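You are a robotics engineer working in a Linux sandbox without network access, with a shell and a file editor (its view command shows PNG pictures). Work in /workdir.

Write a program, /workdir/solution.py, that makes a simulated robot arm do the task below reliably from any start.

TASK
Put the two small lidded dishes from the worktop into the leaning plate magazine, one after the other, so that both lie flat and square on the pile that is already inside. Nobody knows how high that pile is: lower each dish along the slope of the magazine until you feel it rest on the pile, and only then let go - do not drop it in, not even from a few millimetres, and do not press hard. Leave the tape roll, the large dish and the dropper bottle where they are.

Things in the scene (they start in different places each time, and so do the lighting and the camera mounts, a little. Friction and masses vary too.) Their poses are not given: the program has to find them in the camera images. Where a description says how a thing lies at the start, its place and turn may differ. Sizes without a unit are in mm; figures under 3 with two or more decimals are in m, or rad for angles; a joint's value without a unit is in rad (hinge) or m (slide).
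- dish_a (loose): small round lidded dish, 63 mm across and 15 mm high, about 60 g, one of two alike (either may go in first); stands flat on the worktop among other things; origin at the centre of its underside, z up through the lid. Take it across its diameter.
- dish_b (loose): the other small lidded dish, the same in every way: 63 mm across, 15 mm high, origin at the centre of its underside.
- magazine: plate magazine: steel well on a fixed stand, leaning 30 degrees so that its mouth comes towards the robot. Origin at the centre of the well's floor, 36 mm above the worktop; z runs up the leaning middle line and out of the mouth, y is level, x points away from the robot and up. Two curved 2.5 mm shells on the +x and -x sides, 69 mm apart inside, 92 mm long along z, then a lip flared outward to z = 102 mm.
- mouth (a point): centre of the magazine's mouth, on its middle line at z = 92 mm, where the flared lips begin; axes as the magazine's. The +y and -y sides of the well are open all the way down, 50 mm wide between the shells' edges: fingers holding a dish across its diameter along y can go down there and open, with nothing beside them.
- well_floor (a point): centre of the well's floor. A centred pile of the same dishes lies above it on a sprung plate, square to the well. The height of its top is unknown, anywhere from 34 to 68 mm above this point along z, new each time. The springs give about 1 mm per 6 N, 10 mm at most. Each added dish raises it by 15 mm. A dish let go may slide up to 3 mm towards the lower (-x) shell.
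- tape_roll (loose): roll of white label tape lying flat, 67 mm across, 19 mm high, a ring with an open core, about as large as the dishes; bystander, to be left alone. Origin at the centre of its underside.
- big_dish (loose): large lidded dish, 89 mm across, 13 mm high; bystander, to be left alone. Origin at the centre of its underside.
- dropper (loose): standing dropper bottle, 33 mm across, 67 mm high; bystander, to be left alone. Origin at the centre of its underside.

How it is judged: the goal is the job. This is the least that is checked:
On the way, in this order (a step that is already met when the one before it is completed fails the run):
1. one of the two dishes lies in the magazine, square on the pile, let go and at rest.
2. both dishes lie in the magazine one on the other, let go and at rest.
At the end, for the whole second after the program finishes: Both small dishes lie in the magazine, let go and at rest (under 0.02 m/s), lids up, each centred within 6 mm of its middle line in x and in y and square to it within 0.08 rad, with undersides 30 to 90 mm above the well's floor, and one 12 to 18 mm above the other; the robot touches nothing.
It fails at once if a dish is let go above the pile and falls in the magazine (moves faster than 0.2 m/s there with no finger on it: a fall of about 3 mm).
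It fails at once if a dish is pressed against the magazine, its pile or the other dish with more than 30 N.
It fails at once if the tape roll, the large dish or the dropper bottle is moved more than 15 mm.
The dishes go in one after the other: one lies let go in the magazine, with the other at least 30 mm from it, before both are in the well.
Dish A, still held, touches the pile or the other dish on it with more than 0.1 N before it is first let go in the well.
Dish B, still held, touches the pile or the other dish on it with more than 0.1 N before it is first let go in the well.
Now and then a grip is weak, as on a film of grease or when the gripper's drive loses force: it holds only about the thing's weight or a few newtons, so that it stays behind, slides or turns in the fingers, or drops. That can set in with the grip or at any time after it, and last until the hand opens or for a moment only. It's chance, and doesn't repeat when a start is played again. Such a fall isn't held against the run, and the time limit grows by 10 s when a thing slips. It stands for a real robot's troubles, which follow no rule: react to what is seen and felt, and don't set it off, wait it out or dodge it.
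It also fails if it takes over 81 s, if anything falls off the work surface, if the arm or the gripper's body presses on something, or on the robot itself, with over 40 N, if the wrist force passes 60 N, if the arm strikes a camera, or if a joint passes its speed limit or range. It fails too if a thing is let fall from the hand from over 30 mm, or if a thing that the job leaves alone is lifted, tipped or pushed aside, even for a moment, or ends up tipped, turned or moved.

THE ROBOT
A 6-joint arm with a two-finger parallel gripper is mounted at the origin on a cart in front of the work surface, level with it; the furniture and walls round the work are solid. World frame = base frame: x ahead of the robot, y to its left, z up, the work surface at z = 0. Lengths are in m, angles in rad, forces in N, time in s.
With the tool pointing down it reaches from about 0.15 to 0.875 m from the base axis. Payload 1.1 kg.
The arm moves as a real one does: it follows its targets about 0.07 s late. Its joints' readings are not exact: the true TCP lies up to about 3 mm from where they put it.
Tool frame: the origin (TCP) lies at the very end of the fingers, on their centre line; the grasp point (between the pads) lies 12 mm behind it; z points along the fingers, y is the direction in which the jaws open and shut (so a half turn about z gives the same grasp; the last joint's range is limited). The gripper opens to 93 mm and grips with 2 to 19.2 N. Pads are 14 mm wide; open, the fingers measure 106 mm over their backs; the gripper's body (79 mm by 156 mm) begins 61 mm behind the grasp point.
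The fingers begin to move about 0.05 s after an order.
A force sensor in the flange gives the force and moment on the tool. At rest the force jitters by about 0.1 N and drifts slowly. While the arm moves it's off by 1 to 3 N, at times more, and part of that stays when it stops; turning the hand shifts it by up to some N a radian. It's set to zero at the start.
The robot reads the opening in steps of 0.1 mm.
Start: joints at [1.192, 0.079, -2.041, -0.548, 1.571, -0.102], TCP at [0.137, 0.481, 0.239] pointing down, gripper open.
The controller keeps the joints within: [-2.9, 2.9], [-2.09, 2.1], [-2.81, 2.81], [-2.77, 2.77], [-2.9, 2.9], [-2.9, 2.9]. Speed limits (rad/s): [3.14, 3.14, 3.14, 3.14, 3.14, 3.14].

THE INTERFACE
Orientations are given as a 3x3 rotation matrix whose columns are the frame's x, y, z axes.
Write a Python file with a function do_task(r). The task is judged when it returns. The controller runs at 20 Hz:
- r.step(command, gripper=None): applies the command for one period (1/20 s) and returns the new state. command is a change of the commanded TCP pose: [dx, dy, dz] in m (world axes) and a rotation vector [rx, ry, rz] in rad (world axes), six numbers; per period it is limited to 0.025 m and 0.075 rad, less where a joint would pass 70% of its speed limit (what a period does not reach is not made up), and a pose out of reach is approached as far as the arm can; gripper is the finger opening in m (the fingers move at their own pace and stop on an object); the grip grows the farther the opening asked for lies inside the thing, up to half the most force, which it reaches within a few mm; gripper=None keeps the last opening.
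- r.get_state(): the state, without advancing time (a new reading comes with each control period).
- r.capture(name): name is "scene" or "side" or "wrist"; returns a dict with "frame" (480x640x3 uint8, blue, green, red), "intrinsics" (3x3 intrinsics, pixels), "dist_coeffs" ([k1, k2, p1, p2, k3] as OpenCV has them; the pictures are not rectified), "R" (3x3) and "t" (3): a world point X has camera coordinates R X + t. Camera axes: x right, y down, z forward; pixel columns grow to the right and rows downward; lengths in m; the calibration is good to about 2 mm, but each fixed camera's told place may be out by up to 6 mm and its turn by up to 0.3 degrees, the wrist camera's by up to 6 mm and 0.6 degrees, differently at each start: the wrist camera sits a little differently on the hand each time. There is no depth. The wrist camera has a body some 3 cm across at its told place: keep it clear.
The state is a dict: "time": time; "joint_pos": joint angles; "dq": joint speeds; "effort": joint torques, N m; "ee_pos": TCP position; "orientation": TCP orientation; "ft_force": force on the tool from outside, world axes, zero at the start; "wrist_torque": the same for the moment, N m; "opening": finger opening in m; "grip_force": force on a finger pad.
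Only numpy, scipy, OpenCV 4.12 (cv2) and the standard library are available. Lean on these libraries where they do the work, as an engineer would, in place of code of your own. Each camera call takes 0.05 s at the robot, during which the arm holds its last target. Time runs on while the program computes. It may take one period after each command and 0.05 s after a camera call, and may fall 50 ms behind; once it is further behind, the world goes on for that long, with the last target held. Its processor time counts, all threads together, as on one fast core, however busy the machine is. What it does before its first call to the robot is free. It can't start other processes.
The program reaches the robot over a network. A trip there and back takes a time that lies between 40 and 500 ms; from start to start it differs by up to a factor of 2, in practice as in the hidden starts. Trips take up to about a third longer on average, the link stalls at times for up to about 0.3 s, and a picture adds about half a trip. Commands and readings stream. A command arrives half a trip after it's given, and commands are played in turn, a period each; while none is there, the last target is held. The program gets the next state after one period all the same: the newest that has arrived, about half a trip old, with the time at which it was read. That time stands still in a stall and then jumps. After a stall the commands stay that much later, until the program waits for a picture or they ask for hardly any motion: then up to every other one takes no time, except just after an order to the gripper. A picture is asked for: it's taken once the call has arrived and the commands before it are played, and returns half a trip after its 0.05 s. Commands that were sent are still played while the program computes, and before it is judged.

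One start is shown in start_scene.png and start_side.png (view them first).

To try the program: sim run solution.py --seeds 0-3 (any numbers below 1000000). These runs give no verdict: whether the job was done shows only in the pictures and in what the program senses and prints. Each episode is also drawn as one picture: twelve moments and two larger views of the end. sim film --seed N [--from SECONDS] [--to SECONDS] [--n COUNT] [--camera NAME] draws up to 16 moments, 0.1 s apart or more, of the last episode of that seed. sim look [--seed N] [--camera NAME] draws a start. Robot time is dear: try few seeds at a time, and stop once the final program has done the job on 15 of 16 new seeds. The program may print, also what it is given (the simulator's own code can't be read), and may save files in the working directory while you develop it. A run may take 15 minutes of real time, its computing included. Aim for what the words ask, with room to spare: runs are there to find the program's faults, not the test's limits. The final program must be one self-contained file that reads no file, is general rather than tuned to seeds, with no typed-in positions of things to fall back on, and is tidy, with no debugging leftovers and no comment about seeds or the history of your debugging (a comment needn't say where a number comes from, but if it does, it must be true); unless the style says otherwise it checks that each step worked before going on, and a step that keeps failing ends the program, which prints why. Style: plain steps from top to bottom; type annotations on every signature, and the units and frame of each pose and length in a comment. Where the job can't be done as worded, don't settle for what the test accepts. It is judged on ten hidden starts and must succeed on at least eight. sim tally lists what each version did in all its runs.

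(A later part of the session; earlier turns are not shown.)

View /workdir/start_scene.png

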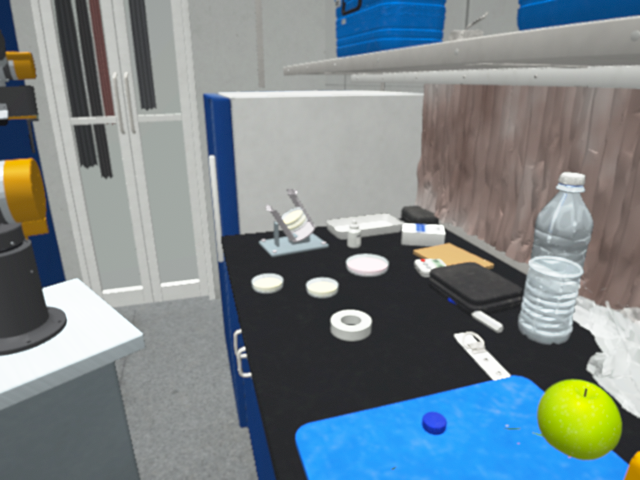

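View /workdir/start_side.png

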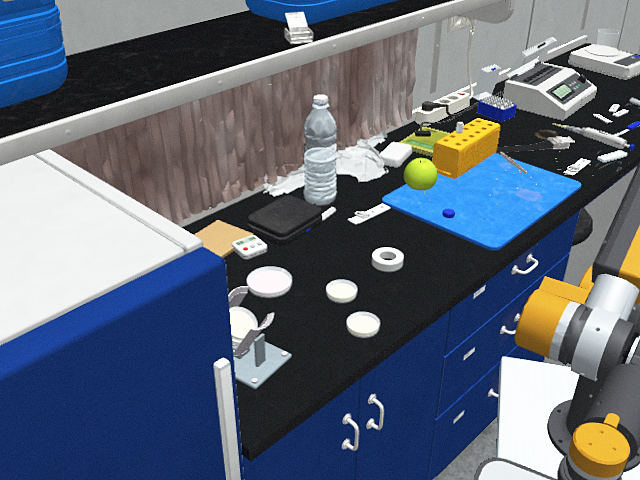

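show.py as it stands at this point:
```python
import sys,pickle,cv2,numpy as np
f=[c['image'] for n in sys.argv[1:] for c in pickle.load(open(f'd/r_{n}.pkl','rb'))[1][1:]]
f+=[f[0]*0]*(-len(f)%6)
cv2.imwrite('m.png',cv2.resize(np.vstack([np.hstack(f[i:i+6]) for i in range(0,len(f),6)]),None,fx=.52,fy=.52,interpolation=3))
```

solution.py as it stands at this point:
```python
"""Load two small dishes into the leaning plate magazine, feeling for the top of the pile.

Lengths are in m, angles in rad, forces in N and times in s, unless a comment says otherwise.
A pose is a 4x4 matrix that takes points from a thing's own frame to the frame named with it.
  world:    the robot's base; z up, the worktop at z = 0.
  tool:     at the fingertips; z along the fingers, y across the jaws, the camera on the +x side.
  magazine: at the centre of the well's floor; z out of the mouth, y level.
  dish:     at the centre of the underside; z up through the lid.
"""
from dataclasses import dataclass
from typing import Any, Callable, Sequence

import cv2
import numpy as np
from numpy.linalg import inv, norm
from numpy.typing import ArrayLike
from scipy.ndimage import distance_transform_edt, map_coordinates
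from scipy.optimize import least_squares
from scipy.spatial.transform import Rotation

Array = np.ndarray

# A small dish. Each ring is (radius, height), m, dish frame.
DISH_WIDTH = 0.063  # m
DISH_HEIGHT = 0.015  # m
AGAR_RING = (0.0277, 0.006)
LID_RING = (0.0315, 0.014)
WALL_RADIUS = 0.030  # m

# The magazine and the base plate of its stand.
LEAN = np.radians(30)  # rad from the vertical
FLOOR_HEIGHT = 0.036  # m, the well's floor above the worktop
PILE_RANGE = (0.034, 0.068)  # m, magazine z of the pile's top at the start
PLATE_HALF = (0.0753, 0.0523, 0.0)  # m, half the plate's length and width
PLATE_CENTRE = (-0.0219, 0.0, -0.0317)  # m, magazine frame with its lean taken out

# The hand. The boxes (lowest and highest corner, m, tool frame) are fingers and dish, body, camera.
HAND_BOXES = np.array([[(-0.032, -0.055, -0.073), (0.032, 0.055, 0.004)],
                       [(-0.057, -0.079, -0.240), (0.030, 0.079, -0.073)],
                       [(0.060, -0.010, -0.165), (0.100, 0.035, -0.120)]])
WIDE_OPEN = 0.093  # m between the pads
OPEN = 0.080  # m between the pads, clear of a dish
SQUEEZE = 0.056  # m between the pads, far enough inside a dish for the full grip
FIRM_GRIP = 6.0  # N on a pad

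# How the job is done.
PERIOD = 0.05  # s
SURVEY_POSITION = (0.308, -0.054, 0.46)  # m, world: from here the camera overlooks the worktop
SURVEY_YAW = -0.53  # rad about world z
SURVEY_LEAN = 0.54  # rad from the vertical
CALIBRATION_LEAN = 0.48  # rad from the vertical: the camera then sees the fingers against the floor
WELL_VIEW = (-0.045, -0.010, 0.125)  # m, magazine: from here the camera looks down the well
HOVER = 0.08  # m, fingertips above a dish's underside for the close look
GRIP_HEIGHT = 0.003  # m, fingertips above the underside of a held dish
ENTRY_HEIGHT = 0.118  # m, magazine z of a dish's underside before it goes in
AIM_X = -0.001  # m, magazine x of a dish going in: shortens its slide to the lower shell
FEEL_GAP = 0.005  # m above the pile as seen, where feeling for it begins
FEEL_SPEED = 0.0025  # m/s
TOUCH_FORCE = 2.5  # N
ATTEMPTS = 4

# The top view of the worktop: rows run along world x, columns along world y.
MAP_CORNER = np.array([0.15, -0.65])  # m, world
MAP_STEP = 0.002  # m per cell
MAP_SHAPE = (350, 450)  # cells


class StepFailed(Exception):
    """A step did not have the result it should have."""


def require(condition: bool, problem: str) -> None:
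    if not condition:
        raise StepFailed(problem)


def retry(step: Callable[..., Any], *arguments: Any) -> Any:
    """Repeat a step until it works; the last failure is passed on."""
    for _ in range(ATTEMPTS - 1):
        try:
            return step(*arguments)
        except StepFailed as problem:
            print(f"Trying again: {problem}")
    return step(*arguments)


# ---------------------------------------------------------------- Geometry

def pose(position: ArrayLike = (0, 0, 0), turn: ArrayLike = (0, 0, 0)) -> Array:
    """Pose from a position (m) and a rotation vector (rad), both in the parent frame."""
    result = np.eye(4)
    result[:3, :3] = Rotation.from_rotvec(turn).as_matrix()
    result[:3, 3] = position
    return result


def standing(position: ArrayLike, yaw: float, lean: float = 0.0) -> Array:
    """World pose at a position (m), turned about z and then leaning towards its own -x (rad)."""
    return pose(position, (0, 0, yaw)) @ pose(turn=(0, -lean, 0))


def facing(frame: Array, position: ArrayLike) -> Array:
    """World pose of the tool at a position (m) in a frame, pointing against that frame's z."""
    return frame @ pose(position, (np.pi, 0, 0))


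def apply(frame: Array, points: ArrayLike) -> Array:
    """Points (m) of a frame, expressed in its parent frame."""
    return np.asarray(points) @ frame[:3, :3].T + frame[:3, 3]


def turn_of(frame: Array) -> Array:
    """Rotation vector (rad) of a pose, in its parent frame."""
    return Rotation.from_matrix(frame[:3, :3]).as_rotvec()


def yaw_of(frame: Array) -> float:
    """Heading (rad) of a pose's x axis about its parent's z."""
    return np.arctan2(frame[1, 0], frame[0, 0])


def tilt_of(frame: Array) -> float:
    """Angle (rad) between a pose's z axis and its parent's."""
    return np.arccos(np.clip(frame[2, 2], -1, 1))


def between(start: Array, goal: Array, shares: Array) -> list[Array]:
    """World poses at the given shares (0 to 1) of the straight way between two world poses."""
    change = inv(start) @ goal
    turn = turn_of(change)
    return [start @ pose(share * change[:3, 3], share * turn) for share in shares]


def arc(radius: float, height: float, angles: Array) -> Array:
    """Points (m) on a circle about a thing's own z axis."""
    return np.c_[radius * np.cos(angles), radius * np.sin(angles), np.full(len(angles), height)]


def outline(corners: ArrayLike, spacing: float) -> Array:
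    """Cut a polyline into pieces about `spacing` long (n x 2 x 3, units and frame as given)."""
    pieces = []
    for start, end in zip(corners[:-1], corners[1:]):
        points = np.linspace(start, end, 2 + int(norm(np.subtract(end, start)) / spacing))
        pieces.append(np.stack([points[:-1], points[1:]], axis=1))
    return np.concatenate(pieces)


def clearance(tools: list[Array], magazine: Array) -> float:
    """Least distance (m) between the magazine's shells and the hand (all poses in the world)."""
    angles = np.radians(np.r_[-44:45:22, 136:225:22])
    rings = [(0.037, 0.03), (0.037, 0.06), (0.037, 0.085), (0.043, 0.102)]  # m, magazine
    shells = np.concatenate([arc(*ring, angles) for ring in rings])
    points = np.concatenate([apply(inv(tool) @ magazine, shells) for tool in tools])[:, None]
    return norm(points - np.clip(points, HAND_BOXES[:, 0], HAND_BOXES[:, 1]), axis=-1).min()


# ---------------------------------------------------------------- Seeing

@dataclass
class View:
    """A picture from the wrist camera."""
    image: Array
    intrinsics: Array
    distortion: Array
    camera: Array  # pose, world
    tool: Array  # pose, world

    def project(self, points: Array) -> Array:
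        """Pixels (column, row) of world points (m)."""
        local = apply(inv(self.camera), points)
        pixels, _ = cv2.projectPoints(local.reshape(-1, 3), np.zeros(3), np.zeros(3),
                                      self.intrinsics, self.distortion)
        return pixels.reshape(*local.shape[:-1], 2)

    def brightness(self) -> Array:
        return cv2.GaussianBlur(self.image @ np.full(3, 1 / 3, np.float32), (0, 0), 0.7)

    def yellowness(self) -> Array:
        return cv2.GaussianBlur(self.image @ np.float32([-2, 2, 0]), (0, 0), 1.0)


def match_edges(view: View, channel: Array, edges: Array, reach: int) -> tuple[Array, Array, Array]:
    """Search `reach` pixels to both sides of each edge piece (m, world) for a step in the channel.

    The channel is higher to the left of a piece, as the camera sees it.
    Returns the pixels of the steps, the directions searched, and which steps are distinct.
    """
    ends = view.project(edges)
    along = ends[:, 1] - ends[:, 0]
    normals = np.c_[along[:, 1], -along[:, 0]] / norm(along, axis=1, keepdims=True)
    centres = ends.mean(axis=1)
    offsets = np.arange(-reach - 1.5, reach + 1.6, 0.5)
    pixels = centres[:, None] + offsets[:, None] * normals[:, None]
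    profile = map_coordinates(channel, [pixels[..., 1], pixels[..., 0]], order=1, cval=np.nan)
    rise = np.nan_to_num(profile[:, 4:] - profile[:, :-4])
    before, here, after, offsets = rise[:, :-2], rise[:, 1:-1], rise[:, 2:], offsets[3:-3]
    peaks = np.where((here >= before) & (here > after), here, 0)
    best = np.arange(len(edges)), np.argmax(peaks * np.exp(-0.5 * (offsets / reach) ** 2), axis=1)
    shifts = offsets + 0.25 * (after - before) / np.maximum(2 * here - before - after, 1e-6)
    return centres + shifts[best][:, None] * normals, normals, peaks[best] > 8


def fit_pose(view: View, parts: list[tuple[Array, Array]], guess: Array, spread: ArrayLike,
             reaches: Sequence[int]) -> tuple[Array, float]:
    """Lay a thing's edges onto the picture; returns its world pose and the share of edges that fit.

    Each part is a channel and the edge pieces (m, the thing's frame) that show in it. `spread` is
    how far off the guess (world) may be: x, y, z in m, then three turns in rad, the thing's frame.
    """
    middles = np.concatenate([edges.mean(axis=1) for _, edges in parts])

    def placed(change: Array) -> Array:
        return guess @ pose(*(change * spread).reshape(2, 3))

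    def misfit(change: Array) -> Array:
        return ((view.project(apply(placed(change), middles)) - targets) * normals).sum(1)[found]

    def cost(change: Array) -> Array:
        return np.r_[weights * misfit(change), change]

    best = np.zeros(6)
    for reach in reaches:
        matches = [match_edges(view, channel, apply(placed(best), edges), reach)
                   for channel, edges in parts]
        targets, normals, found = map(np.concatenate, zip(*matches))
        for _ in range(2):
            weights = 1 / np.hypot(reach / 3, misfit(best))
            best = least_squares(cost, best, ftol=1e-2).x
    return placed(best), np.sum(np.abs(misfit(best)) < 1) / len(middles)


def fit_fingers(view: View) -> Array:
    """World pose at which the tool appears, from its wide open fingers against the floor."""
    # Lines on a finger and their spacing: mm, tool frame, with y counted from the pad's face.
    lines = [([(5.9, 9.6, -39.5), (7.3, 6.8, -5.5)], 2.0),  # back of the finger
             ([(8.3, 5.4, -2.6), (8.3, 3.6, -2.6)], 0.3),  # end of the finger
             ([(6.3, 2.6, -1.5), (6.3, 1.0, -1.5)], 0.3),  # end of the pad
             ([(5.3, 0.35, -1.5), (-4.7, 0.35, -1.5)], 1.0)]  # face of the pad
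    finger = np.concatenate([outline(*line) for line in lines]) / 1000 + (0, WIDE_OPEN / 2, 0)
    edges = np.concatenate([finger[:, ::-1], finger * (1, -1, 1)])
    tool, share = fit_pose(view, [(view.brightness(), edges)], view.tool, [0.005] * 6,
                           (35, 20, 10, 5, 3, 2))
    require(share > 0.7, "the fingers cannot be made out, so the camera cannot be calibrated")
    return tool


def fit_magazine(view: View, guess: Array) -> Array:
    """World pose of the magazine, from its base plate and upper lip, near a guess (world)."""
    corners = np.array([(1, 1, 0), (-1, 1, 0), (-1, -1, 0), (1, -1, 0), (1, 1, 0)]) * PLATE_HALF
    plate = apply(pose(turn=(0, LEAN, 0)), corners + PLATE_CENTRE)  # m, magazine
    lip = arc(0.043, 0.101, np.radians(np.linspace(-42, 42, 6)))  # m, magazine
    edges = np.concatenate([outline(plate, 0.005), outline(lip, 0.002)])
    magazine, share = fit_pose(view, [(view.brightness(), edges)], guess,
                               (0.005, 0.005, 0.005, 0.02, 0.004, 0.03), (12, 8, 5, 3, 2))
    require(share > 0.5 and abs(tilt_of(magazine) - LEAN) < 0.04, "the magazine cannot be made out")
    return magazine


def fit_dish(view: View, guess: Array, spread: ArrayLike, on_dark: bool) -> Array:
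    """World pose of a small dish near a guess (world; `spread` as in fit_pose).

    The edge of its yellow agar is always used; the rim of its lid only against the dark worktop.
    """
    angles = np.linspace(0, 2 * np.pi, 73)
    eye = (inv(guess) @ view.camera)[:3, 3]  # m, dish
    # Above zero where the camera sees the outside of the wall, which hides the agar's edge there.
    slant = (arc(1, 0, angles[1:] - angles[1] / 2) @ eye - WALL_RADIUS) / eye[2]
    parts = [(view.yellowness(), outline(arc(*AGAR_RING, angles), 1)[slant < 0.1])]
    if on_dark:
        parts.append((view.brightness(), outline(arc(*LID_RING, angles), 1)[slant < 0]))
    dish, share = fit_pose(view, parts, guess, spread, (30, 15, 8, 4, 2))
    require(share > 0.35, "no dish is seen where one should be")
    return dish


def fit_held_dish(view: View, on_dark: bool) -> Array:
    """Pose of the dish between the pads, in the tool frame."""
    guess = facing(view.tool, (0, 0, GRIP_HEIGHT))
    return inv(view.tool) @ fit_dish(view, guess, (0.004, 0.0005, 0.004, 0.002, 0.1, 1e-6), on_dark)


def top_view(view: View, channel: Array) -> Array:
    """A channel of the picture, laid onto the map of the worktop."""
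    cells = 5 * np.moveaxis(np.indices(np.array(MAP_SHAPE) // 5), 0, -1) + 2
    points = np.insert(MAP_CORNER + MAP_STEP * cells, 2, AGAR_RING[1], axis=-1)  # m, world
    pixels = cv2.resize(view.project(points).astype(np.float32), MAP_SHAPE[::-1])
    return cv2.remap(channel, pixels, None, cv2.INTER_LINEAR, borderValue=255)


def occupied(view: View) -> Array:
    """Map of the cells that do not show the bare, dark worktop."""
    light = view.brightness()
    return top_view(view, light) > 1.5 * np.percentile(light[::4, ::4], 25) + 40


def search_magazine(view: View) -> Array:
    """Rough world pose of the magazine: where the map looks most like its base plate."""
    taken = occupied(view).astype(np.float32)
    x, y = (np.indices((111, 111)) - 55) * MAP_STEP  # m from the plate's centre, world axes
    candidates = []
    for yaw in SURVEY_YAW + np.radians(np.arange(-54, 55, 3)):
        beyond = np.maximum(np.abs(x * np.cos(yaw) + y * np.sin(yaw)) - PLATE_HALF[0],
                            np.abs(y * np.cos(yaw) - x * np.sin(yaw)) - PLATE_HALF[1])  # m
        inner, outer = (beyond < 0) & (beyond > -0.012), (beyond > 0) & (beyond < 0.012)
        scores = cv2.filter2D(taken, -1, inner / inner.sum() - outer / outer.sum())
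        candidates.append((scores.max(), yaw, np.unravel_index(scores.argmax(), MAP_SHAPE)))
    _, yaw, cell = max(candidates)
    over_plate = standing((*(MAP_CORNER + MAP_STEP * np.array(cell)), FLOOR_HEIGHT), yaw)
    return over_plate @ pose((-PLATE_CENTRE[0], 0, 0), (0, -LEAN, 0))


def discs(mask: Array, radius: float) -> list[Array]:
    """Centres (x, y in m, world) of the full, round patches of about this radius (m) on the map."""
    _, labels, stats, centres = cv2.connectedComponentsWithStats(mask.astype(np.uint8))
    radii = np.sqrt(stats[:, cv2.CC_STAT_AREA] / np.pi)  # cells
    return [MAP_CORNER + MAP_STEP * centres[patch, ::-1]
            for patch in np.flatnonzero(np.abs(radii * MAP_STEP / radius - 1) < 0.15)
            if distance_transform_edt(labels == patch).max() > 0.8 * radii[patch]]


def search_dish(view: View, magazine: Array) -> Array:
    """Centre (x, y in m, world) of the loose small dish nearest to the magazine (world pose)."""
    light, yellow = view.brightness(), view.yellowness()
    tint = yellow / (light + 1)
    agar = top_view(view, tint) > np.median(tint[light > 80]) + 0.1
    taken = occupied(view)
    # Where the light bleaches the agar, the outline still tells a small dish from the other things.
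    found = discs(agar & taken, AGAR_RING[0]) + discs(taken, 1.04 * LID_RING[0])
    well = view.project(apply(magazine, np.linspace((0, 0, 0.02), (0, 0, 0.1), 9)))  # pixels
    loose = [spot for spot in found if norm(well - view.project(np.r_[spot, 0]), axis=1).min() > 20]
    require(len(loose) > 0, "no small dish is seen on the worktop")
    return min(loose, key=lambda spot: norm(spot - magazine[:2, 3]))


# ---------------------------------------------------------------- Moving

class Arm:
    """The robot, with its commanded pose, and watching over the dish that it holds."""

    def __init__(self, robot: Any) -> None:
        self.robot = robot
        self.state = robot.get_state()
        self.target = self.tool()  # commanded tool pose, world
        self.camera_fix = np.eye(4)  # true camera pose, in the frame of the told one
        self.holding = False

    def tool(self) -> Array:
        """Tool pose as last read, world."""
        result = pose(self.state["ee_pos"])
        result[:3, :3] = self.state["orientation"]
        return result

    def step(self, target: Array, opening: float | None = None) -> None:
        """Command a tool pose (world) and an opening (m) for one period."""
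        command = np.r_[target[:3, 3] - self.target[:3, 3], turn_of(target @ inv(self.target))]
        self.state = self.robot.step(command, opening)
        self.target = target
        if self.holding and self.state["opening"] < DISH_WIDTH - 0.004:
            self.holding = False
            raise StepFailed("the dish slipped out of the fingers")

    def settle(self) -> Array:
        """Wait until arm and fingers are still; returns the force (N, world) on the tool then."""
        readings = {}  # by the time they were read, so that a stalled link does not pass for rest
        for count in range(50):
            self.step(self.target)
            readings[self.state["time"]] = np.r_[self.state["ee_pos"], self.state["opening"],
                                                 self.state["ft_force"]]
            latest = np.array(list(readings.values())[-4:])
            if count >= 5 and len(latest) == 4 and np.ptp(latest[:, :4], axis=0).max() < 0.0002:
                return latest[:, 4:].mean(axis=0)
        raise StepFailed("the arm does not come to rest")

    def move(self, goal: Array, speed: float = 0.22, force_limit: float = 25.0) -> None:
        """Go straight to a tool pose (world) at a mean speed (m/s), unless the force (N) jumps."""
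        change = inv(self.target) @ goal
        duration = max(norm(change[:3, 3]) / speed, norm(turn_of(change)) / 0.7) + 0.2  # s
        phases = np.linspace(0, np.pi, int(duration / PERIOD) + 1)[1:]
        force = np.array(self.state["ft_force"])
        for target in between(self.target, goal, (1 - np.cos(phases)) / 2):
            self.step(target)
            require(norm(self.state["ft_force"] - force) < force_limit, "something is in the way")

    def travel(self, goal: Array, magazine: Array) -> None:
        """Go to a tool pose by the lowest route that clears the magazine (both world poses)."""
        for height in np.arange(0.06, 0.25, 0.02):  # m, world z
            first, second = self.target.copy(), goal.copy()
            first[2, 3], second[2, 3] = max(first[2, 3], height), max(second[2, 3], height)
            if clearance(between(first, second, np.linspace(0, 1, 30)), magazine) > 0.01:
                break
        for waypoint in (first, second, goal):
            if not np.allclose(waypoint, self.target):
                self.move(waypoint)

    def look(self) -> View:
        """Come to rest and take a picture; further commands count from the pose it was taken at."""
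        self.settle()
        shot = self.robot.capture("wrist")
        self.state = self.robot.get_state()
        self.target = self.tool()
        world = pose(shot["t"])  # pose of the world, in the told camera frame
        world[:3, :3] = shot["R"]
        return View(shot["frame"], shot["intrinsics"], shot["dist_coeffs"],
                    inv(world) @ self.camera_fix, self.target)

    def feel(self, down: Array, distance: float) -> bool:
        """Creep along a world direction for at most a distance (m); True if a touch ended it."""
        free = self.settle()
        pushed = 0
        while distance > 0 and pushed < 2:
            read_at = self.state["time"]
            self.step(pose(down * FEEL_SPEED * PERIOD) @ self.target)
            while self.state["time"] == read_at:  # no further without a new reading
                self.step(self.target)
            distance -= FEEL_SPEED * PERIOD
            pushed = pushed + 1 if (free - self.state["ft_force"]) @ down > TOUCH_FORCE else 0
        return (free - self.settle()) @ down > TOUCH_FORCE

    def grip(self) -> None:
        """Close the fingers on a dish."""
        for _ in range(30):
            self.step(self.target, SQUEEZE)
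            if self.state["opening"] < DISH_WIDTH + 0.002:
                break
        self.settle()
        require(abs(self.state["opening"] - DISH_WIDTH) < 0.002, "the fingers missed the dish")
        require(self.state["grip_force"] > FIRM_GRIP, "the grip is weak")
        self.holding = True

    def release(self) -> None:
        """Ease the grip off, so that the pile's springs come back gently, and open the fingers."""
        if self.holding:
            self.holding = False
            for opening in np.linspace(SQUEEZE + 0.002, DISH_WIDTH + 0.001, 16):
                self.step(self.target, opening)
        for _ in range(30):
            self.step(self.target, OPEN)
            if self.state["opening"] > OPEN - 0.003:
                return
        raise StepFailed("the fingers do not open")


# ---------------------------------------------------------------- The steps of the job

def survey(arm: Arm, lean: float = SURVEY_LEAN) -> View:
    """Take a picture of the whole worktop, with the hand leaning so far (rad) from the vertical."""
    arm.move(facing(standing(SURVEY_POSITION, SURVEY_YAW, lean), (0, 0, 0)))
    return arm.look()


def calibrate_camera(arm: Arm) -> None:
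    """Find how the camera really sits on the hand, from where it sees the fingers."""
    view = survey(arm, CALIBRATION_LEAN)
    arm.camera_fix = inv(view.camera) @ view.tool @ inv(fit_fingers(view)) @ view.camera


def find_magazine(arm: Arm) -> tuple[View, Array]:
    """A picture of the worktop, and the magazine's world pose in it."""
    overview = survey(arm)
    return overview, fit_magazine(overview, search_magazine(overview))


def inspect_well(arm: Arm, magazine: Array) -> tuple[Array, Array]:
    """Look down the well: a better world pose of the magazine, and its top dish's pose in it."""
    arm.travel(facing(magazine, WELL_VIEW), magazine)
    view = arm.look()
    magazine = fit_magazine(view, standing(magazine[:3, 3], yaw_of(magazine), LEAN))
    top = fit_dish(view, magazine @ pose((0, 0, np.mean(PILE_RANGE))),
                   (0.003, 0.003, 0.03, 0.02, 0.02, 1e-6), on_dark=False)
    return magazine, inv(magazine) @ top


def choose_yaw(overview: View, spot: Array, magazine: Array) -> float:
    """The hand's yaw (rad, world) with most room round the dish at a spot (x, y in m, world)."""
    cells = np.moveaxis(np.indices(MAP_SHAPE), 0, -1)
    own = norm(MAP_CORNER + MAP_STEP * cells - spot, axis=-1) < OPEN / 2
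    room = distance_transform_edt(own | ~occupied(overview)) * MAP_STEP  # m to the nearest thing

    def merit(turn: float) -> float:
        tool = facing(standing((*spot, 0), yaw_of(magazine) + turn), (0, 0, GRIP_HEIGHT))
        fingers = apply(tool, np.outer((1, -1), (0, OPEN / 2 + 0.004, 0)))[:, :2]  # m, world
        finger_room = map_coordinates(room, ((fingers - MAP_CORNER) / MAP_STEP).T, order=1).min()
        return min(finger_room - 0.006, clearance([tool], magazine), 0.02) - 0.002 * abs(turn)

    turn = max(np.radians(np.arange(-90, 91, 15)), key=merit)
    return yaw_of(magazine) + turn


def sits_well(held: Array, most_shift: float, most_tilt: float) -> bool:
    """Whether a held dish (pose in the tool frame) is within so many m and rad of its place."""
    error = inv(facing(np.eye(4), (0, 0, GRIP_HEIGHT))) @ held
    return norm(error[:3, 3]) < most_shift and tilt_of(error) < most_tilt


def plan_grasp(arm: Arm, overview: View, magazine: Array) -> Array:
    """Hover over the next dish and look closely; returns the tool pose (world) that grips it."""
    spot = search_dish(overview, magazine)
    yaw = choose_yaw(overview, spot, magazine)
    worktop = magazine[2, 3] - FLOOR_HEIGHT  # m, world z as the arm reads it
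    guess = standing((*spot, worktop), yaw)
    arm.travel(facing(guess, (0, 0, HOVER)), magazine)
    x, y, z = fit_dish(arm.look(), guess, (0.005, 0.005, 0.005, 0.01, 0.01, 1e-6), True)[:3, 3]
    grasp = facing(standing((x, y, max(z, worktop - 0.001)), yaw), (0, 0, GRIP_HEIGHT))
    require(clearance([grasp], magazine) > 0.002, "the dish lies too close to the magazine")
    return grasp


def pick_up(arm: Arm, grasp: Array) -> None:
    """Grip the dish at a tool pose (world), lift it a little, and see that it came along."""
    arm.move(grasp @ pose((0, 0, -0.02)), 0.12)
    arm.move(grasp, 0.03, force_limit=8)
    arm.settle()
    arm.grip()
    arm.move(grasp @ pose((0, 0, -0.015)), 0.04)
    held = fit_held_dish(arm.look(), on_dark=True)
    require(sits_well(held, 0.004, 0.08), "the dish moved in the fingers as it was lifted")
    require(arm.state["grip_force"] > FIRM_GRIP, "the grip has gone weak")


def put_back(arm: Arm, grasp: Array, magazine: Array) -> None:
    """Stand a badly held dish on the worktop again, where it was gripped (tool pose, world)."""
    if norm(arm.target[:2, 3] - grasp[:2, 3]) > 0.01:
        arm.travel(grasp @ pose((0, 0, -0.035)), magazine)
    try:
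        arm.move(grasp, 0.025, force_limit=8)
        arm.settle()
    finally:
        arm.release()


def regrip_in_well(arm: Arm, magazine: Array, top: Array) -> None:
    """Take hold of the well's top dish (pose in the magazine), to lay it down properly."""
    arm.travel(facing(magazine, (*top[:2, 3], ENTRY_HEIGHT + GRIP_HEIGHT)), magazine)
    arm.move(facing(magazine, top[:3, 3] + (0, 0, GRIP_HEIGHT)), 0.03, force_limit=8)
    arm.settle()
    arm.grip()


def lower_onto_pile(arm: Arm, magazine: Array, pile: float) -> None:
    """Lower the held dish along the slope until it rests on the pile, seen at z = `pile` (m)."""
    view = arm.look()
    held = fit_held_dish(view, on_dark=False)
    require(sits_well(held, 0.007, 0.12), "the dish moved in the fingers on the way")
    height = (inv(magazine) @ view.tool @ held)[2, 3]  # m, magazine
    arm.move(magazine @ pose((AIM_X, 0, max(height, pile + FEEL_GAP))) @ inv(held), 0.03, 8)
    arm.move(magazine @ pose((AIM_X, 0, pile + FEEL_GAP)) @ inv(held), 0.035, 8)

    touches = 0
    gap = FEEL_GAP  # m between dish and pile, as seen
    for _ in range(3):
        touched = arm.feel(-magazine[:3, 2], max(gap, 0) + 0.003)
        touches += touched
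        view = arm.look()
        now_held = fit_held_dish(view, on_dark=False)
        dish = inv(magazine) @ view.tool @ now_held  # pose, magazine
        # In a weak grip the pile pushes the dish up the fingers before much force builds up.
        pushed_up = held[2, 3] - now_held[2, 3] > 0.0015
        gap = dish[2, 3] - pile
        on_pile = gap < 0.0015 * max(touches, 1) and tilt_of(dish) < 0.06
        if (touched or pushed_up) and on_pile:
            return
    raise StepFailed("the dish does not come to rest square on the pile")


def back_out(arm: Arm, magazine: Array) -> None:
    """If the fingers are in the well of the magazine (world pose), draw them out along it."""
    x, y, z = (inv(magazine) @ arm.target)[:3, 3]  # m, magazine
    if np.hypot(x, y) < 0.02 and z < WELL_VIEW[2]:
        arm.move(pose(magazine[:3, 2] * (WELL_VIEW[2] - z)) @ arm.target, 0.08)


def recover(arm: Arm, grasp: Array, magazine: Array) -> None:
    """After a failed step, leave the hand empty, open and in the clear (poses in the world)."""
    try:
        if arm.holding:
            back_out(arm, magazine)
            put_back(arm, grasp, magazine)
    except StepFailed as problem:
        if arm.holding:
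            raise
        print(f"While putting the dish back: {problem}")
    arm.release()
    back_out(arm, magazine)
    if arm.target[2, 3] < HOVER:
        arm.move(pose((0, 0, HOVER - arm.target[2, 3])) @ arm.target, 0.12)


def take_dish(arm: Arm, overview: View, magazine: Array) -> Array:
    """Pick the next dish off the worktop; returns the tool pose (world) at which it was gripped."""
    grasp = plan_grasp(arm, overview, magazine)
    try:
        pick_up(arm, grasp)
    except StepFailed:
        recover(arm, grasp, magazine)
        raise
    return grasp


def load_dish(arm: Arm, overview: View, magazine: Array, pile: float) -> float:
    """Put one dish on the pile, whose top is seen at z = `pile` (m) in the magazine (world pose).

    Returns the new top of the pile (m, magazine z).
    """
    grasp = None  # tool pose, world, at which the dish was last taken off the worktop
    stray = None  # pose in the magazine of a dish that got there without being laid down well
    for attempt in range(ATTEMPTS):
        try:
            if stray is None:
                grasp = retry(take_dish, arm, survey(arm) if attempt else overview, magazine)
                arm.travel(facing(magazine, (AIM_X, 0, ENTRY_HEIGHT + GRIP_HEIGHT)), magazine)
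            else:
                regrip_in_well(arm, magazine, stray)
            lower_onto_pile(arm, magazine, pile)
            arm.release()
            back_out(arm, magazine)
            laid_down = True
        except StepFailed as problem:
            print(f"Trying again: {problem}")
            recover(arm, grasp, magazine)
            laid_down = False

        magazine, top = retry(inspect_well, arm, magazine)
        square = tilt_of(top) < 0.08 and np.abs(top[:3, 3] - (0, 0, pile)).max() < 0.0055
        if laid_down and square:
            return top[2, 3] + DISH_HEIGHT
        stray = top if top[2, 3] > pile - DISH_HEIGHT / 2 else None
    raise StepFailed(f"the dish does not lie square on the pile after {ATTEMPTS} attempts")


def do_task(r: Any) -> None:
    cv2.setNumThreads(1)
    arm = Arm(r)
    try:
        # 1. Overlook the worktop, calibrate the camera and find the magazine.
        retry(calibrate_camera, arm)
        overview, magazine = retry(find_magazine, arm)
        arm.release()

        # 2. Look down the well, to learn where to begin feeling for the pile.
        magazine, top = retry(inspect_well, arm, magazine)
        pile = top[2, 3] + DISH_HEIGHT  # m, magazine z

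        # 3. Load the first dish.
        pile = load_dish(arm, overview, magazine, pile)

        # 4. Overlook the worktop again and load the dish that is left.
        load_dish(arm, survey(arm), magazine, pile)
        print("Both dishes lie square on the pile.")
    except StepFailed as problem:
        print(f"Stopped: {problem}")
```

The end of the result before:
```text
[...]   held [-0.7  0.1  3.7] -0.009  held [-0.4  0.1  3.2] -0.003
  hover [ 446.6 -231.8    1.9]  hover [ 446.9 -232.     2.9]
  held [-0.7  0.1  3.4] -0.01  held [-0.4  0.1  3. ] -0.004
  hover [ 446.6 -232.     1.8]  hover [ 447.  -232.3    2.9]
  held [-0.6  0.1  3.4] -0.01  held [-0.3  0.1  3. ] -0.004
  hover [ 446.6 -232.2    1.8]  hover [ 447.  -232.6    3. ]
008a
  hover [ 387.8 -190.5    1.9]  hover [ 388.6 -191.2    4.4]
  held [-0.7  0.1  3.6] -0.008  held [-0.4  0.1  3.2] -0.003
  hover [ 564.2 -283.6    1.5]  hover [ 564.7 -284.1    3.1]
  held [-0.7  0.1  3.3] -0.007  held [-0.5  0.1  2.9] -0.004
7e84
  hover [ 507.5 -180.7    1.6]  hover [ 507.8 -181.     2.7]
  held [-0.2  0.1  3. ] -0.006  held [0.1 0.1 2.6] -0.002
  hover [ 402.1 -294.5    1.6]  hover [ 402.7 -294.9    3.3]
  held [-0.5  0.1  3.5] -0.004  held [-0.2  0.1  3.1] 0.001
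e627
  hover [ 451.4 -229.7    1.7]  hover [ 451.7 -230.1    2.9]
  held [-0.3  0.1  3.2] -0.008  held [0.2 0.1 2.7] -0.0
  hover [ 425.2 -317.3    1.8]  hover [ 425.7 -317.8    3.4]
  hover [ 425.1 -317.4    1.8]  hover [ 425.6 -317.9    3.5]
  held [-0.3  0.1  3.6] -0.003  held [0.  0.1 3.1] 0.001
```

```bash
cd /workdir; python3 - <<'E'
s=open('solution.py').read()
def rep(a,b):
    global s
    assert s.count(a)==1,a
    s=s.replace(a,b)
rep("*arguments: Any) -> Any:","*arguments: Any, attempts: int = ATTEMPTS) -> Any:")
rep("range(ATTEMPTS - 1)","range(attempts - 1)")
rep("                grasp = retry(take_dish, arm, survey(arm) if attempt else overview, magazine)\n","                overview = survey(arm) if attempt else overview\n                grasp = retry(take_dish, arm, overview, magazine, attempts=2)\n")
rep('''    grasp = facing(standing((x, y, max(z, worktop - 0.001)), yaw), (0, 0, GRIP_HEIGHT))
''','''    if z < worktop + 0.004:  # on the worktop itself, and not fallen onto something
        z = np.clip(z, worktop - 0.002, worktop + 0.0005)
    grasp = facing(standing((x, y, z), yaw), (0, 0, GRIP_HEIGHT))
''')
open('solution.py','w').write(s)
E
cat > inj.py <<'E'

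class _Proxy:
    def __init__(s,r): s.r=r;s.g=None;s.on=0;s.done=False;s.get_state=r.get_state;s.capture=r.capture
    def step(s,c,g=None):
        s.g=g if g is not None else s.g;a=_A[0];out=s.g
        if not s.done and a.holding and not s.on:
            x,y,z=(inv(_M[0])@a.target)[:3,3]
            if eval(WHEN):s.on=1;_p('INJECT')
        if s.on:
            s.on+=1;out=max(GAP,s.g)
            if s.on>LAST or s.g>.07:s.on=0;s.done=True
        return s.r.step(c,out)
_do2=do_task
def do_task(r):_do2(_Proxy(r))
E
mk(){ cat solution.py devtail.py inj.py > $1; echo "WHEN='$2';GAP=$3;LAST=$4" >> $1; }
mk i1.py 'a.target[2,3]>.10 and abs(y)<.16' 0.066 4; mk i2.py 'abs(y)<.01 and z<.095' 0.066 6; mk i3.py 'abs(y)<.01 and z<.11' 0.0624 9999
sim run i1.py --seeds 5; sim run i2.py --seeds 2; sim run i3.py --seeds 3
```

```text
seed 5: ran (66.46 s, 0.5 s of it while the program computed)
  peaks (forces smoothed over 0.04 s; joint_speed as a share of its limit): {'wrist_N': 5.86, 'joint_speed': 0.38}
  printed:
      3.6 fingers [4.3 1.5 4.2] [-3.3 -3.7  3.1] [1.0]
      4.5 mag [650.5  -6.4  42. ] [-30.    0.2 -30.3] [0.83]
      7.5 mag [649.2  -4.4  38.6] [-30.2   0.1 -30.4] [0.88]
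      7.5 TOP [-0.1 -0.  20.8] tilt 0.003 [1.0]
     10.5 grasp [ 446.2 -231.4    4.9] yaw -30 [1.0]
     14.1 held [-0.7  0.1  3.4] tilt -0.010 inmag [ -63.9 -298.5   12.9] [1.0]
     15.7 INJECT
    Trying again: the dish slipped out of the fingers
     17.8 TOP [-0.1 -0.  21. ] tilt 0.003 [1.0]
     23.6 grasp [550.3 -66.    4.9] yaw -120 [1.0]
     27.2 held [-0.7 -0.   3.5] tilt -0.013 inmag [ -57.5 -102.4    9. ] [1.0]
     31.9 held [-0.9  0.   3.6] tilt -0.013 inmag [ -2.4  -0.1 117.2] [1.0]
     37.6 feel True F [-0.2 -0.8  5.8] grip 9.6
     38.1 held [-0.8 -0.   3.7] tilt -0.020 inmag [-0.3  0.3 35.3] [0.76]
     41.5 TOP [-3.2  0.1 36. ] tilt 0.003 [1.0]
     47.3 grasp [ 422.9 -400.5    5.7] yaw -30 [0.46]
     50.9 held [-1.   0.1  4.2] tilt -0.010 inmag [  -8.  -456.1  -19.4] [1.0]
     55.1 held [-1.2  0.1  4.4] tilt -0.014 inmag [ -2.5   0.1 116.3] [1.0]
     61.2 feel False F [-0.1 -0.2  1.8] grip 9.6
     61.7 held [-1.6  0.1  1.5] tilt -0.022 inmag [-1.4 -0.1 50.9] [0.96]
     65.0 TOP [-3.2 -0.  51. ] tilt 0.001 [1.0]
    Both dishes lie square on the pile.
    log 065b
seed 5 drawn, picture: /workdir/pics/film_17_5.png
1 run
seed 2: ran (55.13 s, 0.39 s of it while the program computed)
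  peaks (forces smoothed over 0.04 s; joint_speed as a share of its limit): {'wrist_N': 6.63, 'joint_speed': 0.39}
  printed:
      3.6 fingers [-4.2  0.9  2.3] [-7.5  0.9  1.1] [1.0]
      4.5 mag [591.6 -20.7  39.6] [-36.9   0.3 -30. ] [0.87]
      7.4 mag [590.9 -20.3  37.7] [-36.9   0.2 -30. ] [0.87]
      7.4 TOP [-0.  -0.2 39.9] tilt 0.002 [1.0]
     10.1 grasp [ 429.2 -151.7    4.6] yaw -37 [1.0]
     13.7 held [-0.1  0.1  3. ] tilt -0.002 inmag [ -53.5 -202.2    7.7] [1.0]
     16.4 held [-0.5  0.1  3.3] tilt -0.007 inmag [ -1.7  -0.3 117.1] [1.0]
     17.5 INJECT
    Trying again: the dish slipped out of the fingers
     20.6 TOP [-3.1  0.7 54.5] tilt 0.000 [1.0]
     24.7 held [-1.1  0.1  2.9] tilt -0.008 inmag [-3.7  0.6 54.6] [1.0]
     28.6 feel True F [ 0.2 -0.4  6.4] grip 9.6
     29.2 held [-0.9  0.1  2.8] tilt -0.007 inmag [-0.5  0.2 53.7] [0.96]
     32.6 TOP [-3.2  0.1 54.6] tilt 0.003 [1.0]
     38.3 grasp [ 479.1 -309.3    4.7] yaw -37 [1.0]
     41.9 held [-0.1  0.1  2.9] tilt -0.002 inmag [  62.8 -298.1  -59.4] [1.0]
     45.7 held [-0.2  0.1  2.9] tilt -0.010 inmag [ -1.4  -0.  117.5] [1.0]
     50.2 feel True F [-0.8 -0.4  5.4] grip 9.6
     50.7 held [-0.2  0.1  3. ] tilt -0.020 inmag [-0.8  0.3 68.8] [1.0]
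     53.7 TOP [-3.2  0.  69.5] tilt 0.003 [1.0]
    Both dishes lie square on the pile.
    log 692d
seed 2 drawn, picture: /workdir/pics/film_18_2.png
1 run
seed 3: ran (50.46 s, 0.53 s of it while the program computed)
  peaks (forces smoothed over 0.04 s; joint_speed as a share of its limit): {'wrist_N': 6.31, 'joint_speed': 0.44}
  printed:
      3.4 fingers [ 0.6  0.2 -1.3] [ 1.9 -4.2 -1.4] [1.0]
      4.3 mag [595.1 -29.9  38.6] [-20.   -0.1 -30.1] [0.87]
      7.2 mag [593.6 -29.   37.5] [-20.    0.  -30.1] [0.86]
      7.2 TOP [-0.  -0.1 22.5] tilt 0.006 [1.0]
     10.5 grasp [ 470.2 -312.     4.4] yaw -20 [1.0]
     14.1 held [-0.   0.1  2.8] tilt -0.002 inmag [ -26.9 -308.3   -8.1] [1.0]
     17.9 held [-0.1  0.   2.9] tilt -0.007 inmag [ -1.3  -0.  117.9] [1.0]
     18.7 INJECT
     23.2 feel True F [ 0.  -0.1  4.9] grip 9.6
     23.7 held [-0.2  0.1  3. ] tilt -0.017 inmag [-0.8  0.2 37.2] [0.76]
     27.1 TOP [-3.1 -0.3 37.6] tilt 0.005 [1.0]
     33.0 grasp [ 492.  -415.4    4.6] yaw -20 [1.0]
     36.5 held [-0.4  0.1  3.3] tilt -0.001 inmag [  21.6 -397.7  -36.1] [1.0]
     40.2 held [-0.7  0.1  3.5] tilt -0.008 inmag [ -2.5   0.  116.9] [1.0]
     45.3 feel True F [-1.  -1.   5.2] grip 9.6
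     45.8 held [-0.5  0.   3.3] tilt -0.016 inmag [-0.   0.1 51.9] [0.96]
     49.0 TOP [-3.2 -0.2 52.6] tilt 0.004 [1.0]
    Both dishes lie square on the pile.
    log 76d0
seed 3 drawn, picture: /workdir/pics/film_19_3.png
1 run
```

```bash
cd /workdir; cat > t6.py <<'E'
import pickle,glob,numpy as np
np.set_printoptions(precision=1,suppress=True,linewidth=220)
import sys
for g in sys.argv[1:]:
    L=pickle.load(open(f'd/r_{g}.pkl','rb'))[0]
    h=np.array([l[2] for l in L]);P=np.array([l[0][:3,3] for l in L]);d=np.r_[0,np.linalg.norm(np.diff(P,axis=0),axis=1)]
    for i in np.flatnonzero(h[:-1]&~h[1:]):
        z=-L[i][0][:3,2]
        c=[k for k in range(max(i-130,0),i) if abs(d[k]-.000125)<1e-9]
        if not c:continue
        F=np.array([l[1]['ft_force']@z for l in L]);F-=F[c[0]-4:c[0]].mean()
        Z=np.array([l[1]['ee_pos']@z*1e3 for l in L]);Z-=Z[c[0]]
        print(g,'creep F',F[c[0]:c[-1]+8:2]);print('   z',Z[c[0]:c[-1]+8:2])
        print('   rel F',F[i+10:i+23],'grip',np.array([l[1]['grip_force'] for l in L[i+10:i+23]]))
E
python3 t6.py 76d0 065b 692d 008a 7e84; python3 show.py 065b
```

View /workdir/m.png

```text
76d0 creep F [0.1 0.1 0.4 0.1 0.5 0.7 0.5 0.6 0.5 0.5 0.8 0.5 0.5 0.3 0.2 0.7 0.9 0.9 0.8 0.9 1.6 2.7 3.8 4.7 4.9 5.3]
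   z [ 0.   0.  -0.  -0.3 -0.7 -0.9 -1.2 -1.4 -1.7 -2.  -2.2 -2.5 -2.7 -2.9 -3.2 -3.4 -3.7 -4.  -4.2 -4.4 -4.6 -4.7 -4.9 -5.1 -5.2 -5.2]
   rel F [6.3 6.5 6.6 6.5 6.3 6.4 6.5 1.3 1.1 0.6 1.  1.1 1.1] grip [9.6 9.6 9.6 9.6 9.6 9.6 4.2 0.  0.  0.  0.  0.  0. ]
76d0 creep F [-0.4  0.1 -0.2 -0.4 -0.3 -0.1  0.2  0.6  0.4  0.5  0.5  0.2  0.4  0.4  0.3  0.4  0.2  0.1  0.4  0.5  0.2  0.   0.3  1.8  2.7  4.   5.1  5.2  5.5]
   z [ 0.  -0.  -0.  -0.2 -0.6 -0.9 -1.1 -1.4 -1.6 -1.9 -2.1 -2.4 -2.6 -2.9 -3.1 -3.3 -3.6 -3.9 -4.1 -4.4 -4.6 -4.9 -5.1 -5.2 -5.3 -5.5 -5.8 -5.9 -5.9]
   rel F [6.7 6.5 6.8 6.6 6.7 6.5 6.6 0.3 0.9 0.7 0.2 0.2 0.4] grip [9.6 9.6 9.6 9.6 9.6 9.6 4.6 0.  0.  0.  0.  0.  0. ]
065b creep F [-0.2  0.3 -0.1  0.1 -0.4 -0.4  0.   0.1  0.2  0.2  0.2  0.2 -0.2 -0.2 -0.   0.   0.2 -0.  -0.3 -0.1  0.3  1.9  2.6  3.9  4.8  4.8  4.8]
   z [ 0.   0.   0.  -0.2 -0.6 -0.9 -1.1 -1.4 -1.6 -1.9 -2.1 -2.3 -2.6 -2.9 -3.1 -3.4 -3.6 -3.9 -4.1 -4.4 -4.5 -4.6 -4.7 -5.  -5.1 -5.1 -5.1]
   rel F [6.4 6.3 6.2 6.1 6.2 6.3 4.5 0.2 0.2 0.5 0.6 0.7 0.5] grip [9.6 9.6 9.6 9.6 9.6 9.6 4.2 0.  0.  0.  0.  0.  0. ]
065b creep F [ 0.1  0.2  0.2  0.  -0.1 -0.1 -0.2 -0.4 -0.3 -0.6 -0.4 -0.6  0.   0.  -0.1  0.1  0.1 -0.2 -0.3  0.1  0.5  0.3  1.   2.   1.9  1.6  1.9  2.4  1.8  2.   1.8  1.4  1.6  1.8  1.6  1.7  1.6]
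   z [ 0.  -0.   0.  -0.2 -0.5 -0.8 -1.1 -1.4 -1.6 -1.9 -2.1 -2.4 -2.6 -2.9 -3.1 -3.3 -3.6 -3.8 -4.  -4.3 -4.5 -4.8 -5.  -5.1 -5.3 -5.5 -5.8 -6.2 -6.4 -6.7 -7.  -7.1 -7.5 -7.7 -7.9 -8.  -8. ]
   rel F [1.9 1.6 1.9 1.2 1.  1.1 1.2 0.8 0.9 0.3 0.4 0.8 0.3] grip [9.6 9.6 9.6 6.2 4.2 8.6 4.7 0.  0.  0.  0.  0.  0. ]
692d creep F [ 0.   0.2 -0.1 -0.2 -0.1 -0.2  0.1 -0.1 -0.3 -0.4 -0.3 -0.1  0.1  0.2  0.1 -0.2  0.2 -0.1  0.3  0.5  0.6  0.5  0.5  0.4  0.4  2.1  3.2  4.2  5.2  6.5  6.4]
   z [ 0.   0.   0.  -0.  -0.  -0.3 -0.8 -1.2 -1.3 -1.8 -1.8 -2.  -2.1 -2.4 -2.7 -3.  -3.2 -3.4 -3.7 -3.9 -4.2 -4.4 -4.7 -4.9 -5.2 -5.3 -5.4 -5.6 -5.8 -6.  -6. ]
   rel F [7.  7.2 7.2 7.5 7.1 7.3 6.8 0.7 0.5 0.5 0.6 0.8 0.8] grip [9.6 9.6 9.6 9.6 9.6 9.6 4.3 0.  0.  0.  0.  0.  0. ]
692d creep F [-0.3 -0.2 -0.1 -0.3 -0.2 -0.6 -0.4 -0.5 -0.1 -0.6 -0.4 -0.6  0.1  0.  -0.  -0.2 -0.5 -0.8 -0.5  0.   1.3  2.   3.6  4.6  5.4  5.7]
   z [ 0.   0.   0.  -0.2 -0.6 -0.9 -1.1 -1.4 -1.7 -1.9 -2.2 -2.4 -2.7 -2.9 -3.1 -3.4 -3.6 -3.9 -4.1 -4.3 -4.5 -4.6 -4.8 -5.  -5.2 -5.2]
   rel F [6.5 6.5 6.6 6.5 6.6 6.5 6.9 0.4 0.5 0.9 0.8 0.7 0.3] grip [9.6 9.6 9.6 9.6 9.6 9.6 6.1 0.  0.  0.  0.  0.  0. ]
008a creep F [ 0.1  0.2  0.3  0.1 -0.   0.   0.  -0.  -0.4 -0.4 -0.3 -0.2 -0.4  0.  -0.3  0.2  0.3  0.1  0.1  0.1  0.1  0.6  0.1  0.   0.3  0.4  0.6  0.4 -0.2  0.7  2.5  3.1  4.3  4.2  6.6]
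   z [ 0.   0.   0.  -0.1 -0.5 -0.8 -1.  -1.3 -1.5 -1.8 -2.  -2.3 -2.5 -2.7 -3.  -3.3 -3.5 -3.6 -3.6 -3.6 -4.1 -4.2 -4.3 -4.4 -4.7 -5.  -5.2 -5.5 -5.7 -5.9 -6.  -6.2 -6.4 -6.4 -6.8]
   rel F [7.4 7.4 7.2 7.4 7.1 7.3 7.3 7.3 2.7 0.2 0.3 0.4 0.7] grip [9.6 9.6 9.6 9.6 9.6 9.6 9.6 6.2 1.  0.  0.  0.  0. ]
008a creep F [ 0.1 -0.1 -0.1  0.2 -0.2  0.1  0.1 -0.4  0.3  0.2  0.4  0.1  0.3  0.2  0.2  0.   0.  -0.  -0.2 -0.1 -0.1 -0.2 -0.   0.1  0.5  0.4  0.   0.5  1.7  3.   3.5  4.8  6.   6. ]
   z [ 0.   0.   0.  -0.1 -0.4 -0.7 -1.  -1.2 -1.5 -1.7 -2.  -2.3 -2.5 -2.8 -3.  -3.2 -3.5 -3.8 -4.  -4.2 -4.5 -4.8 -5.  -5.3 -5.5 -5.7 -6.  -6.3 -6.4 -6.5 -6.7 -6.9 -7.2 -7.2]
   rel F [7.6 7.2 7.2 7.2 7.4 7.2 7.  7.2 1.3 0.8 0.9 1.  0.9] grip [9.6 9.6 9.6 9.6 9.6 9.6 9.6 6.1 0.2 0.  0.  0.  0. ]
7e84 creep F [ 0.2  0.2  0.1  0.2  0.3  0.2  0.5  0.5  0.3  0.3  0.1 -0.  -0.1 -0.2 -0.2 -0.  -0.   0.3 -0.2  0.3 -0.3  0.2 -0.1  0.2  0.6  0.4  0.4  0.7  1.9  2.7  4.5  5.9  7.   7. ]
   z [ 0.   0.  -0.  -0.2 -0.2 -0.8 -0.9 -1.  -1.2 -1.4 -1.7 -1.9 -2.2 -2.4 -2.7 -2.9 -3.2 -3.4 -3.7 -3.9 -4.1 -4.4 -4.7 -4.9 -5.2 -5.4 -5.7 -5.9 -5.9 -6.1 -6.3 -6.5 -6.7 -6.9]
   rel F [7.5 7.6 7.3 7.2 7.2 7.5 7.4 2.3 0.6 0.4 1.  0.6 1. ] grip [9.6 9.6 9.6 9.6 9.6 9.6 9.6 0.9 0.  0.  0.  0.  0. ]
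7e84 creep F [ 0.2  0.2  0.3  0.3  0.2 -0.1 -0.1 -0.3 -0.5 -0.4  0.   0.2  0.3  0.3  0.2 -0.1 -0.1 -0.1 -0.1  0.2  0.3  0.1 -0.2  0.  -0.4 -0.3 -0.2  0.1  0.3  1.5  2.4  3.6  4.6  5.9  6.5]
   z [ 0.  -0.   0.  -0.1 -0.4 -0.7 -1.  -1.3 -1.5 -1.7 -2.  -2.2 -2.5 -2.8 -3.  -3.2 -3.5 -3.7 -3.7 -4.2 -4.2 -4.4 -4.6 -4.9 -5.1 -5.4 -5.6 -5.8 -6.1 -6.2 -6.3 -6.5 -6.7 -7.  -7.1]
   rel F [7.1 7.3 7.2 7.  7.  7.2 6.9 2.6 0.5 0.4 0.1 0.5 0.4] grip [9.6 9.6 9.6 9.6 9.6 9.6 6.2 1.  0.  0.  0.  0.  0. ]
```

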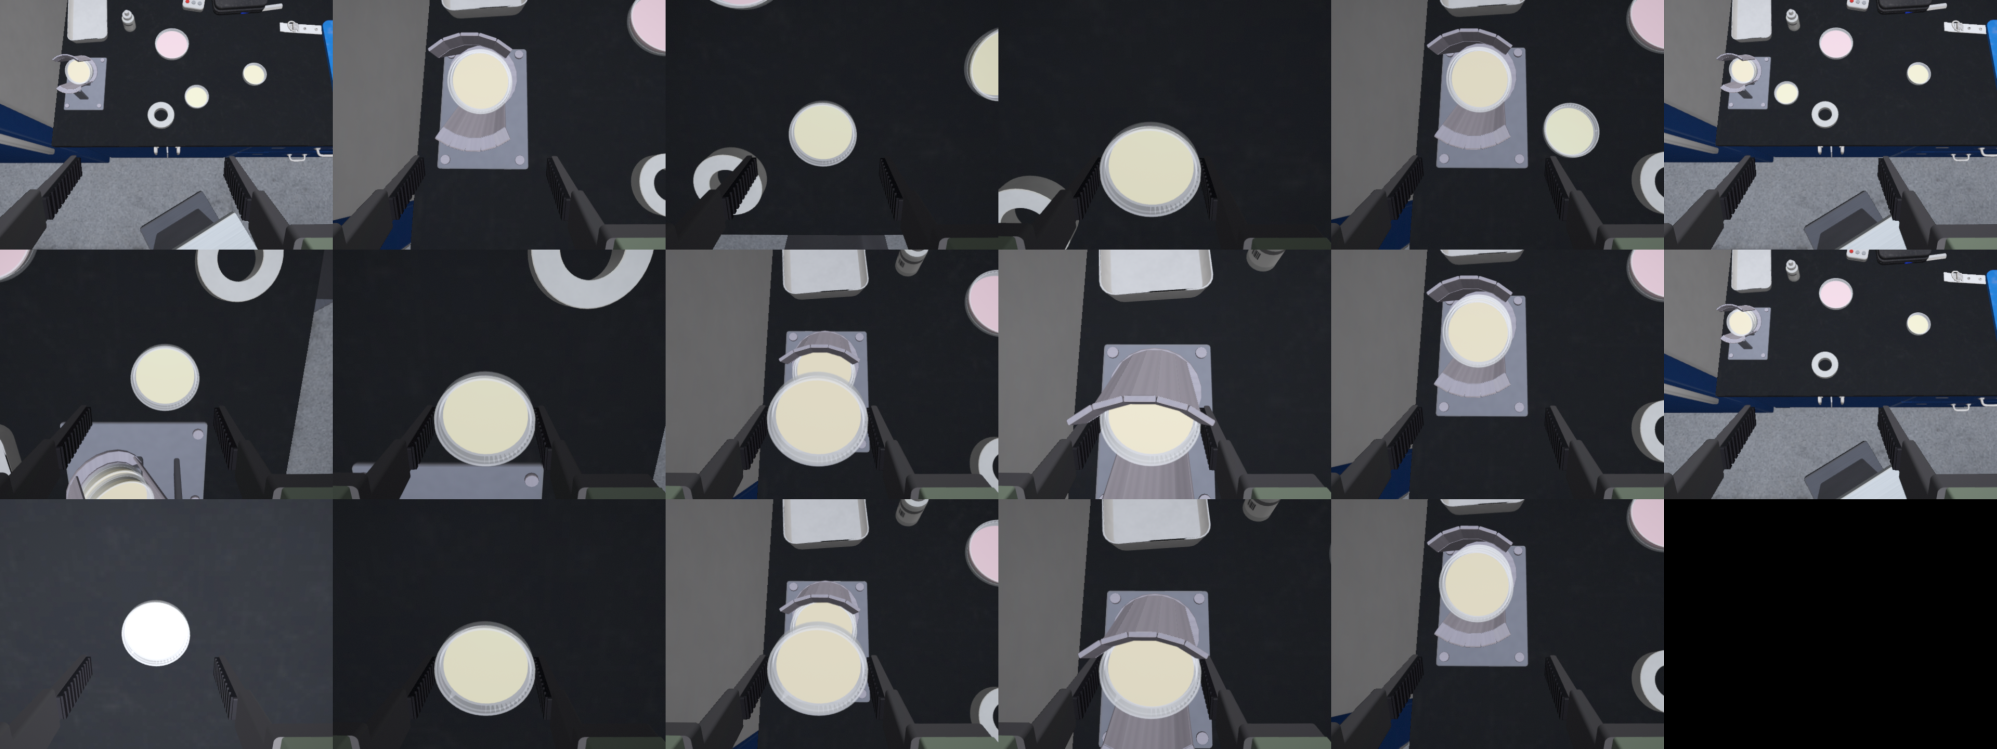

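```bash
cd /workdir; python3 - <<'E'
s=open('solution.py').read()
def rep(a,b):
    global s
    assert s.count(a)==1,a
    s=s.replace(a,b)
rep("np.linspace(SQUEEZE + 0.002, DISH_WIDTH + 0.001, 16)","DISH_WIDTH + np.linspace(-0.0007, 0.0006, 22)")
rep("FEEL_SPEED = 0.0025","FEEL_SPEED = 0.002")
rep("TOUCH_FORCE = 2.5","TOUCH_FORCE = 2.0")
rep('''        on_pile = gap < 0.0015 * max(touches, 1) and tilt_of(dish) < 0.06
        if (touched or pushed_up) and on_pile:
''','''        # One touch may be the sensor's error, so it counts only if the picture agrees closely.
        resting = (touched and gap < 0.0005) or ((touches > 1 or pushed_up) and gap < 0.0025)
        if resting and tilt_of(dish) < 0.06:
''')
rep("        arm.release()\n\n        # 2.","        arm.release()  # brings the fingers in to their working opening\n\n        # 2.")
open('solution.py','w').write(s)
E
cat solution.py devtail.py > dev.py; sim run dev.py --seeds 8,9 | tee o.txt; python3 t6.py $(grep ' log ' o.txt | awk '{print $2}') | grep rel
```

```text
seed 8: ran (46.32 s, 0.38 s of it while the program computed)
  peaks (forces smoothed over 0.04 s; joint_speed as a share of its limit): {'wrist_N': 5.21, 'joint_speed': 0.49}
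  printed:
      3.6 fingers [-1.2 -2.1  0.3] [-6.8 -0.3  2.6] [1.0]
      4.4 mag [556.8 -86.2  38.8] [-13.    0.5 -29.8] [0.88]
      7.3 mag [556.5 -85.2  37.7] [-13.   -0.  -30.1] [0.81]
      7.3 TOP [-0.2 -0.1 48.6] tilt 0.003 [1.0]
      9.2 grasp [ 381.9 -232.     4.7] yaw -13 [1.0]
     13.0 held [0.1 0.2 3.4] tilt -0.001 inmag [-129.1 -182.5   50.5] [0.99]
     15.5 held [-0.   0.2  3.4] tilt -0.004 inmag [ -1.4  -0.1 117.3] [1.0]
     20.9 feel True F [-0.1 -0.1  2.8] grip 9.6
     21.4 held [-0.2  0.2  2.9] tilt -0.013 inmag [-0.9  0.1 63.8] [1.0]
     24.8 TOP [-3.3 -0.2 63.8] tilt 0.001 [1.0]
     30.2 grasp [ 384.4 -335.3    4.8] yaw -13 [1.0]
     33.7 held [-0.   0.2  3.2] tilt -0.001 inmag [-106.9 -282.7   37.8] [1.0]
     36.4 held [-0.1  0.1  3.1] tilt -0.005 inmag [ -1.4   0.1 117.8] [1.0]
     41.2 feel True F [-0.6 -0.1  4.7] grip 9.6
     41.8 held [-0.1  0.2  3.2] tilt -0.012 inmag [-0.8 -0.2 78.4] [1.0]
     44.9 TOP [-3.3 -0.5 78.8] tilt 0.001 [1.0]
    Both dishes lie square on the pile.
    log 88b5
seed 9: ran (47.53 s, 0.42 s of it while the program computed)
  peaks (forces smoothed over 0.04 s; joint_speed as a share of its limit): {'wrist_N': 5.17, 'joint_speed': 0.43}
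  printed:
      3.5 fingers [0.4 2.5 0.1] [-3.5  3.8 -2.1] [1.0]
      4.4 mag [637.5 -80.   39.1] [-13.3  -0.1 -30.1] [0.93]
      7.3 mag [635.4 -78.3  38.2] [-13.3  -0.  -30.3] [0.84]
      7.3 TOP [-0.2 -0.1 43.5] tilt 0.005 [1.0]
      8.9 grasp [ 419.6 -175.4    4.5] yaw -13 [1.0]
     12.6 held [-0.3  0.1  3. ] tilt -0.004 inmag [-172.9 -144.5   76.2] [1.0]
     14.9 held [-0.5  0.1  3. ] tilt -0.011 inmag [ -2.1   0.3 117.6] [1.0]
     20.3 feel True F [-1.1  0.3  4.5] grip 9.6
     20.8 held [-0.3  0.1  2.9] tilt -0.017 inmag [-0.3 -0.3 58.2] [1.0]
     24.7 TOP [-3.2 -0.6 59.1] tilt 0.002 [1.0]
     30.4 grasp [ 446.  -339.7    4.7] yaw -13 [1.0]
     34.0 held [-0.5  0.1  3.2] tilt -0.002 inmag [-117.6 -298.    44.2] [1.0]
     36.9 held [-0.6 -0.   3.2] tilt -0.009 inmag [ -2.    0.1 118.1] [1.0]
     42.0 feel True F [-1.3 -0.2  4.2] grip 9.6
     42.5 held [-0.6  0.1  3.2] tilt -0.015 inmag [-0.7 -0.2 73.7] [1.0]
     46.1 TOP [-3.2 -0.4 74.1] tilt 0.004 [1.0]
    Both dishes lie square on the pile.
    log 0769
seed 8 drawn, picture: /workdir/pics/film_21_8.png
seed 9 drawn, picture: /workdir/pics/film_21_9.png
2 run
```

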